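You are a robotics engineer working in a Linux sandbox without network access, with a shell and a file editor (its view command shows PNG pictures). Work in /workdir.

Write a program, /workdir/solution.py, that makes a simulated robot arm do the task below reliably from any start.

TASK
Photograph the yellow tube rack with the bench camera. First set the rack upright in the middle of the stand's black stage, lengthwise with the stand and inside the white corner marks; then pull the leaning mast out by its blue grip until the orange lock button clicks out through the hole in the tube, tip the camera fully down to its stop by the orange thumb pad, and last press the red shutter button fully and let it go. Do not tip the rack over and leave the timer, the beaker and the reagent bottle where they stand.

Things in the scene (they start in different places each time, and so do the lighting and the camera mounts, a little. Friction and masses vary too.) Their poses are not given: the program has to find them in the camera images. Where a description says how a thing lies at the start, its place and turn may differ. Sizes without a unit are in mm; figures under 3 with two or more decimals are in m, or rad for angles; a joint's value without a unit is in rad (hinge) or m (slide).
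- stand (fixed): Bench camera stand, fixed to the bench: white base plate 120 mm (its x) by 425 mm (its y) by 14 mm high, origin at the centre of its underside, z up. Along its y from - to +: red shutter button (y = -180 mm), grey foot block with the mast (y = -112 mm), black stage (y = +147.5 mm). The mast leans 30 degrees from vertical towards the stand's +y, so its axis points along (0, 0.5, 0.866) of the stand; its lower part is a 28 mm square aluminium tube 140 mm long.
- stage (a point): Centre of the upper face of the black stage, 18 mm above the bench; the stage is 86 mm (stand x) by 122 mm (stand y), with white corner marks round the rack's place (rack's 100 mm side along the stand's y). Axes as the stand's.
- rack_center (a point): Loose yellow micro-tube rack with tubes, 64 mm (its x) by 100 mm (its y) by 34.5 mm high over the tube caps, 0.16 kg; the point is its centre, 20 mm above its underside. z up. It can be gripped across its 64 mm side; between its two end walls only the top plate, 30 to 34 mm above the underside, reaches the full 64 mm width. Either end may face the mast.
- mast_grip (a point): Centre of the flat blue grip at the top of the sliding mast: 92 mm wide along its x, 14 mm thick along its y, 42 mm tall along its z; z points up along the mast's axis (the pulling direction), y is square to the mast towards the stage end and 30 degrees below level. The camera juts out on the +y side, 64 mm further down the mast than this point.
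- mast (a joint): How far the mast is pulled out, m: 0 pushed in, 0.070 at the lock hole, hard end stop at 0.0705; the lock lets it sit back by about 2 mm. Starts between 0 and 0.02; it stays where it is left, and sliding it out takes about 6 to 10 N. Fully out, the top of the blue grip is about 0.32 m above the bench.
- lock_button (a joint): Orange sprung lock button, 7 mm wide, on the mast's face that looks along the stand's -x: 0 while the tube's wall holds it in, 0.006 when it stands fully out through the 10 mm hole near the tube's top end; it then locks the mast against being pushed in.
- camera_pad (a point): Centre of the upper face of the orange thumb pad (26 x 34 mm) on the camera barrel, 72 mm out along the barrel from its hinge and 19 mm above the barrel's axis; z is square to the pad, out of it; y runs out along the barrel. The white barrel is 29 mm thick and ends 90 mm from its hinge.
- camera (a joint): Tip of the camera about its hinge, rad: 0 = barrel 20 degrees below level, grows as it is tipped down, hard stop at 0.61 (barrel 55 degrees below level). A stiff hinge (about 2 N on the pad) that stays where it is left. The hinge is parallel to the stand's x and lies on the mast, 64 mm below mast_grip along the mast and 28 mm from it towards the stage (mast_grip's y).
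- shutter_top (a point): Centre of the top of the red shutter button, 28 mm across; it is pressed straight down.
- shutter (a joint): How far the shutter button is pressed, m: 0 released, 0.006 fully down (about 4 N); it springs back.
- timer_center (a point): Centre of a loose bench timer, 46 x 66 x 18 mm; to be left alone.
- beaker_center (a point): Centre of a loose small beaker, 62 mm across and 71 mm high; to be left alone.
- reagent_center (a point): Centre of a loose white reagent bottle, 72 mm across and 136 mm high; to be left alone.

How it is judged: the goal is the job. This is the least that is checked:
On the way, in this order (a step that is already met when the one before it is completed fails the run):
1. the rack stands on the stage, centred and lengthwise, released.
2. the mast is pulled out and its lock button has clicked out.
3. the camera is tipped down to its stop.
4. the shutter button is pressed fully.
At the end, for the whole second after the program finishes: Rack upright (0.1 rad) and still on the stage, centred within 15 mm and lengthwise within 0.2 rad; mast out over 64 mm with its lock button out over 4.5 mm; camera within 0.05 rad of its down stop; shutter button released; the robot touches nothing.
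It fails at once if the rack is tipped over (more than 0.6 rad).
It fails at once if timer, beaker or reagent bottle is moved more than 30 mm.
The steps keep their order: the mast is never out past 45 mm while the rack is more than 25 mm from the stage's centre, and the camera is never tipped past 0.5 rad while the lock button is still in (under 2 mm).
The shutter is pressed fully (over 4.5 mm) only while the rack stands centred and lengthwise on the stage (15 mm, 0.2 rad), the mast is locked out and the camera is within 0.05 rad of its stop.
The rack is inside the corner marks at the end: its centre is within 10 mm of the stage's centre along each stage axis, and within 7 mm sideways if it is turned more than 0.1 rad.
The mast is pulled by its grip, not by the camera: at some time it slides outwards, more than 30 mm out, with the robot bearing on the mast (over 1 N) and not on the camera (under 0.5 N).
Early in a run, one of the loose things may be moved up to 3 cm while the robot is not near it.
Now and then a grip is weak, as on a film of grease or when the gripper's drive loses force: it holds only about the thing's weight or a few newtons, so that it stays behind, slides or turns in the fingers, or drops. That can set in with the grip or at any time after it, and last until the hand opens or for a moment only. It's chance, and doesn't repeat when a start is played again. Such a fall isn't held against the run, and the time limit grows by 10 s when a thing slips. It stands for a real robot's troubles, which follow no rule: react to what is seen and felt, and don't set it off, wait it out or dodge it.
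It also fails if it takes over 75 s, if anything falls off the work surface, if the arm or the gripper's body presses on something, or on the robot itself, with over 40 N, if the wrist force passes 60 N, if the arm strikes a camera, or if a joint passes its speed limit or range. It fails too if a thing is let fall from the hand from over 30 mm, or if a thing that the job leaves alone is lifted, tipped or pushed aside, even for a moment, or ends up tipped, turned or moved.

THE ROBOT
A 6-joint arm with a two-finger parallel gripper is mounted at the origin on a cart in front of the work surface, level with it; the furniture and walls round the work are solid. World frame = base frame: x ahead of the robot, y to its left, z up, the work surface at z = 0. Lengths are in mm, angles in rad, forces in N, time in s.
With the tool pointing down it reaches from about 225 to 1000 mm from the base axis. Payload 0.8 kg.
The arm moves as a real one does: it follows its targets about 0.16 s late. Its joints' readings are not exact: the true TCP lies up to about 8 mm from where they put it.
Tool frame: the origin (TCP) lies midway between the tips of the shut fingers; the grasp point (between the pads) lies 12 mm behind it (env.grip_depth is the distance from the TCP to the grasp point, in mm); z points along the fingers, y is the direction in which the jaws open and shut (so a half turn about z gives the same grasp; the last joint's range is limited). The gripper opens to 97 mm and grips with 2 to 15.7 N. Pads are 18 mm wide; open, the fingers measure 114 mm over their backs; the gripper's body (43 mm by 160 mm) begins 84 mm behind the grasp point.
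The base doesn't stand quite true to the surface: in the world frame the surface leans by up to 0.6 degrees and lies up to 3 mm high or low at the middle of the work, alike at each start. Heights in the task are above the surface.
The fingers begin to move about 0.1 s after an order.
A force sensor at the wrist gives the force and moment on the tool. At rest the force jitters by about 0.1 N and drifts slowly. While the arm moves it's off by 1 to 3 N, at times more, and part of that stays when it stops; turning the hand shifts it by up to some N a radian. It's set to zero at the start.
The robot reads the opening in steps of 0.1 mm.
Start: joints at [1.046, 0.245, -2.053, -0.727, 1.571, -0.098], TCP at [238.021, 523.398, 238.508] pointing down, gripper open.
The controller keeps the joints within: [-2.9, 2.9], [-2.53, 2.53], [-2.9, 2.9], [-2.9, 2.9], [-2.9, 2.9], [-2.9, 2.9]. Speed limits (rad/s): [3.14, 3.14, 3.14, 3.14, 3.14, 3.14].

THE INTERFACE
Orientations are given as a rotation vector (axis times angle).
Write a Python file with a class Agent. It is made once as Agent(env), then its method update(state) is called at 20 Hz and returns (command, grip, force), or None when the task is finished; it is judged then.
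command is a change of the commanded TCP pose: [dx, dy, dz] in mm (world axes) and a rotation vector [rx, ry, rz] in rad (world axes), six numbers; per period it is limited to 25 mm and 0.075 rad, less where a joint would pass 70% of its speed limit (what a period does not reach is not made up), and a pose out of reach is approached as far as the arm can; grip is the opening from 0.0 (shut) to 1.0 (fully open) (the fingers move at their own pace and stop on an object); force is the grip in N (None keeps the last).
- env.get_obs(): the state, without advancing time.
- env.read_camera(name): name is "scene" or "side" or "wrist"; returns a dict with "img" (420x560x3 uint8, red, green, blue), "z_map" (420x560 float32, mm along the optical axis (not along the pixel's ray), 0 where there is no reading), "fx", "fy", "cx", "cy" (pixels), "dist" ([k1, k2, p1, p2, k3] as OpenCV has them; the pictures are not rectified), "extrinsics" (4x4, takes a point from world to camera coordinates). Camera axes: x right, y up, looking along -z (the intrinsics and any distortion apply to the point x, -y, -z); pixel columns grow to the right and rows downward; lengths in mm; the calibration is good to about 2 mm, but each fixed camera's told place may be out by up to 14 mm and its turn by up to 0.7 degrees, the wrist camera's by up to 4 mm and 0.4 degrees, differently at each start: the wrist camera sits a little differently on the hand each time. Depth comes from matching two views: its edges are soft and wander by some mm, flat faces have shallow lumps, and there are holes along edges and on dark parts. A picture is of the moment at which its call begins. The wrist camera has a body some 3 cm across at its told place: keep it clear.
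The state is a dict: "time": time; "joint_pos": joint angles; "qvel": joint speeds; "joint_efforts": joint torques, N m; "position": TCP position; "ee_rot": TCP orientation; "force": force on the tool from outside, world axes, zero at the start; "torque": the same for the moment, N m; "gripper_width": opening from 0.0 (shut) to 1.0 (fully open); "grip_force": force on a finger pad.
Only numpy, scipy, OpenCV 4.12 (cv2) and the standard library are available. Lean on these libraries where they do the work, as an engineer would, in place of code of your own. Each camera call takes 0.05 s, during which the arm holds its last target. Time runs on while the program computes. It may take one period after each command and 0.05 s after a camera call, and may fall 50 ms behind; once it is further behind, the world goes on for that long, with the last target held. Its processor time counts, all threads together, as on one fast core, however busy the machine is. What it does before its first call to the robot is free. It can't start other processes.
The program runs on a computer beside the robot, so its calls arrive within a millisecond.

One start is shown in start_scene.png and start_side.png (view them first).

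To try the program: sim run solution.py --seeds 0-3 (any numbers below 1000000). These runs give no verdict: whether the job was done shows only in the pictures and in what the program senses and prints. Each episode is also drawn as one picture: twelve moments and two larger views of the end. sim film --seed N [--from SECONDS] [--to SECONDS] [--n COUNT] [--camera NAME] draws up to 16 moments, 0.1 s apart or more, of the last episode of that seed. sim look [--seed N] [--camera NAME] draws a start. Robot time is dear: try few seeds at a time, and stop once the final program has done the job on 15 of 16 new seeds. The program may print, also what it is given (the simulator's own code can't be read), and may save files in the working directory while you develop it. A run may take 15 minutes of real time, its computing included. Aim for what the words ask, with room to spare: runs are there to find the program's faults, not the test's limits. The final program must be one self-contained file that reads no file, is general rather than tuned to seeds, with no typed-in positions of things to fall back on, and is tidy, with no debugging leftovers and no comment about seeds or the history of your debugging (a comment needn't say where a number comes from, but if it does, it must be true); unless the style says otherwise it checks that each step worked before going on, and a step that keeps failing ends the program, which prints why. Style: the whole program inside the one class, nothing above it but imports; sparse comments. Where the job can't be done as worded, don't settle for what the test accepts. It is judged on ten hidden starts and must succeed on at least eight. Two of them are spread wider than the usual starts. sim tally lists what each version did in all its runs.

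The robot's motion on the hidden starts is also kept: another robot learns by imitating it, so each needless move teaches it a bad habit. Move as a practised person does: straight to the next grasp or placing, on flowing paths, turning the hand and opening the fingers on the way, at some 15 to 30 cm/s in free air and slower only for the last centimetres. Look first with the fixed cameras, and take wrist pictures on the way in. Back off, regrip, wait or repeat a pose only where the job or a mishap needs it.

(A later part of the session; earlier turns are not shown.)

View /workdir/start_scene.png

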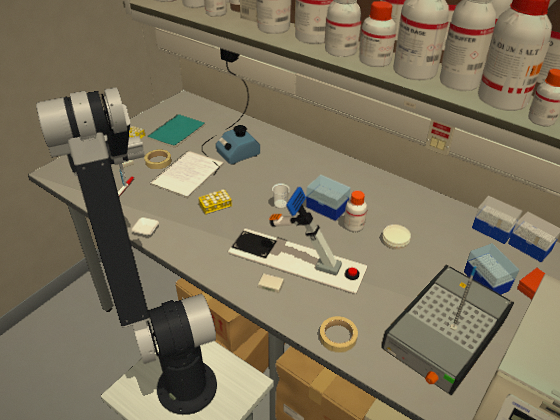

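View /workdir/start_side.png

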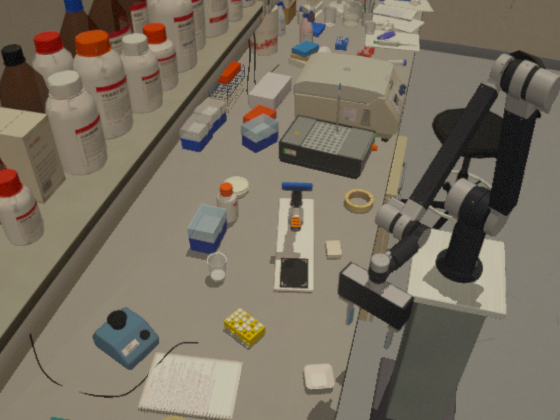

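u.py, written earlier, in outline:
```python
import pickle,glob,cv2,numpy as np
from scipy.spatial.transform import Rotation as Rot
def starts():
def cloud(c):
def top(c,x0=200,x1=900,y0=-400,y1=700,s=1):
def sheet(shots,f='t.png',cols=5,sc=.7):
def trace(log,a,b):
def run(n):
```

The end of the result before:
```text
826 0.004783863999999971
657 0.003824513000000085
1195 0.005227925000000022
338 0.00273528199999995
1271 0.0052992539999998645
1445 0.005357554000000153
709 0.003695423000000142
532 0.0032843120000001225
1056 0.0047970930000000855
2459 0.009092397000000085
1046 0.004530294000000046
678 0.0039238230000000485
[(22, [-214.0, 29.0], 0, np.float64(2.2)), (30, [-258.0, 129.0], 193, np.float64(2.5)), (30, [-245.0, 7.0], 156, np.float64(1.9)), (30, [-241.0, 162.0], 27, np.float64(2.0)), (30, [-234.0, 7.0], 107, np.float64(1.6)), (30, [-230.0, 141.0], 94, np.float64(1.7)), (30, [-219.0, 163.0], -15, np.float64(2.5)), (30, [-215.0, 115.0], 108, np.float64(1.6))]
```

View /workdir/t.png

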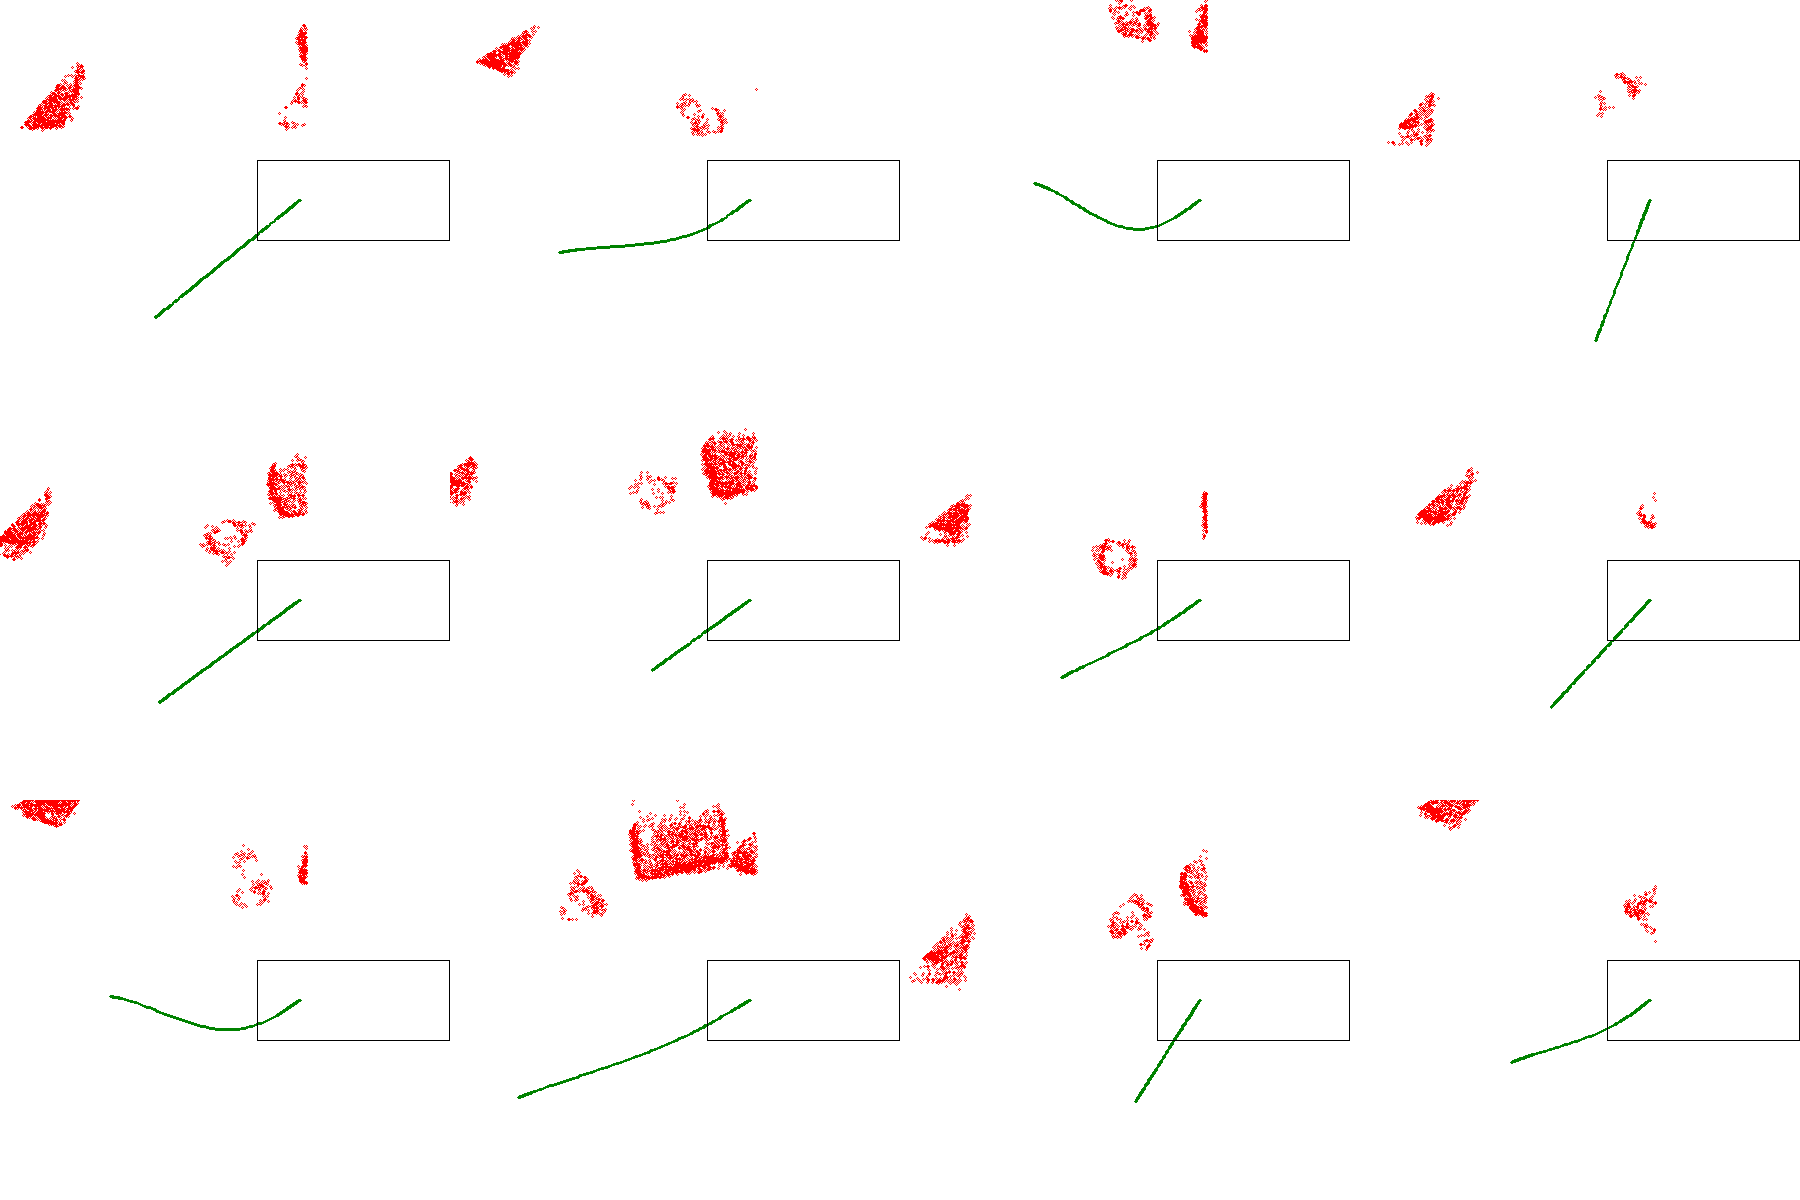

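```bash
cd /workdir; rm data/run_*; cat > summ.py <<'E'
from u import *
import sys
ns=sys.argv[2:];R=[pickle.load(open(f'data/run_{n}.pkl','rb')) for n in ns]
plot([r['log'] for r in R])
keys=sys.argv[1].split(',')
for n,r in zip(ns,R):
    print('=====',n,r['me'],'max cpu %.3f'%max(l['cpu'] for l in r['log'][1:]))
    ev=r['ev']
    for i,e in enumerate(ev):
        if any(k in e for k in keys) or (i+1<len(ev) and '##' in ev[i+1]): print(e)
E
python3 mkdev.py; for s in 3 6 8; do sim run dev.py --seeds $s; done | tee out.txt | grep -v drawn; N=$(grep -o 'run_[0-9]*' out.txt | cut -c5-); python3 summ.py 'stage,False,feel,lock,tip,##' $N; python3 clear.py $N
```

View /workdir/t.png

```text
seed 3: ran (17.87 s, 0.12 s of it while the program computed)
  peaks (forces smoothed over 0.04 s; joint_speed as a share of its limit): {'wrist_N': 29.67, 'joint_speed': 0.49}
  printed:
      5.2 s  the rack is on the stage
     10.0 s  the mast is locked out
     12.4 s  the camera is at its stop
     16.4 s  the shutter was pressed and released
    /workdir/data/run_1464
1 run
seed 6: ran (17.77 s, 0.17 s of it while the program computed)
  peaks (forces smoothed over 0.04 s; joint_speed as a share of its limit): {'wrist_N': 22.42, 'joint_speed': 0.4}
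  printed:
      5.0 s  the rack is on the stage
      9.8 s  the mast is locked out
     12.3 s  the camera is at its stop
     16.4 s  the shutter was pressed and released
    /workdir/data/run_1483
1 run
seed 8: ran (17.87 s, 0.12 s of it while the program computed)
  peaks (forces smoothed over 0.04 s; joint_speed as a share of its limit): {'wrist_N': 28.72, 'joint_speed': 0.38}
  printed:
      5.3 s  the rack is on the stage
      9.8 s  the mast is locked out
     12.4 s  the camera is at its stop
     16.4 s  the shutter was pressed and released
    /workdir/data/run_1502
1 run
===== 1464 [ 0.58 -0.33 -1.45] max cpu 0.033
3.70 stage [612.59 173.39  25.38]
3.95 stage [613.65 171.42  24.91]
4.20 stage [613.72 169.42  25.18]
5.05 feel True went 15.0
5.25 stage [613.75 168.42  24.65]
5.25 rack True [ 1.84 -0.56 -0.15] yaw -0.006 [-0.01 -0.    1.  ] hand [ -1.43  -0.32 -18.19]
5.25 ## the rack is on the stage
6.50 grip False [ 0. -0. 10.] hand [-95.47  87.59  10.5 ]
6.75 grip False [ 0. -0. 10.] hand [-55.56  80.53  53.43]
7.00 grip False [ 0. -0. 10.] hand [-19.21  49.39  77.  ]
9.85 lock True
10.00 ## the mast is locked out
10.05 tip 0.125
10.15 tip 0.125
10.40 tip 0.126
10.65 tip 0.125
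10.90 tip 0.121
12.40 feel True went 12.1
12.45 tip 0.63
12.45 ## the camera is at its stop
15.80 feel True went 5.9
16.45 shutter True [   3.16 -328.6    16.42]
16.45 ## the shutter was pressed and released
===== 1483 [-0.09  0.68 -2.39] max cpu 0.032
1.20 stage [676.72 171.71  24.56]
3.75 stage [674.9  174.83  25.41]
4.00 stage [674.84 173.83  25.7 ]
4.25 stage [674.78 172.83  25.38]
4.85 feel True went 10.7
5.05 stage [674.78 172.83  25.46]
5.05 rack True [ 1.12 -0.52 -0.34] yaw -0.004 [-0.01 -0.01  1.  ] hand [ -0.34  -0.2  -18.2 ]
5.05 ## the rack is on the stage
6.30 grip False [-0. -0. 10.] hand [-95.58  87.01  10.64]
6.55 grip False [-0. -0. 10.] hand [-55.63  80.16  53.6 ]
6.80 grip False [-0. -0. 10.] hand [-19.14  49.43  77.35]
9.60 lock True
9.75 ## the mast is locked out
9.80 tip 0.0
9.90 tip -0.0
10.15 tip -0.0
10.40 tip 0.0
10.65 tip -0.005
12.30 feel True went 10.2
12.35 tip 0.625
12.35 ## the camera is at its stop
15.70 feel True went 5.6
16.35 shutter True [   0.16 -329.11   15.8 ]
16.35 ## the shutter was pressed and released
===== 1502 [-0.48 -2.04 -0.75] max cpu 0.031
1.35 stage [566.15 135.43  26.06]
3.90 stage [564.44 140.23  24.72]
4.15 stage [565.86 137.41  25.07]
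4.40 stage [565.86 137.41  24.68]
5.10 feel True went 14.6
5.30 stage [565.72 138.4   24.17]
5.30 rack True [-0.24 -0.87 -0.28] yaw 0.001 [-0.02 -0.01  1.  ] hand [ -0.43   0.22 -18.14]
5.30 ## the rack is on the stage
6.55 grip False [-0. -0. 10.] hand [-95.31  88.23  10.43]
6.80 grip False [-0. -0. 10.] hand [-55.5   80.82  53.31]
7.05 grip False [-0. -0. 10.] hand [-19.43  49.37  76.79]
9.60 lock True
9.75 ## the mast is locked out
9.80 tip 0.011
9.90 tip 0.011
10.15 tip 0.011
10.40 tip 0.011
10.65 tip 0.005
12.35 feel True went 10.9
12.40 tip 0.642
12.40 ## the camera is at its stop
15.80 feel True went 5.7
16.45 shutter True [  -0.62 -330.18   16.94]
16.45 ## the shutter was pressed and released
1464 1 fing-grip 3@7.8; 1 fing-mast 15@7.8; 1 fing-barrel 35@7.8; 2 fing-grip 7@10.1; 2 fing-mast 26@10.1; 2 fing-barrel 0@11.5; 2 body-grip 34@12.4; 3 body-grip 32@13.9; 3 fing-barrel 0@12.5; 3 body-mast 14@15.8
1483 1 body-barrel 35@5.5; 1 fing-barrel 34@6.0; 1 fing-grip 3@7.6; 1 fing-mast 15@7.6; 2 fing-grip 7@9.8; 2 fing-mast 24@9.8; 2 fing-barrel 0@11.2; 2 body-grip 34@12.3; 3 body-grip 31@13.8; 3 fing-barrel 0@12.4; 3 body-mast 14@15.8
1502 0 body-barrel 31@5.2; 1 body-barrel 31@5.8; 1 fing-barrel 30@6.2; 1 fing-grip 3@7.8; 1 fing-mast 14@7.8; 2 fing-grip 7@9.8; 2 fing-mast 23@9.8; 2 fing-barrel 0@11.2; 2 body-grip 34@12.3; 3 body-grip 31@13.9; 3 fing-barrel 0@12.4; 3 body-mast 15@15.9
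```

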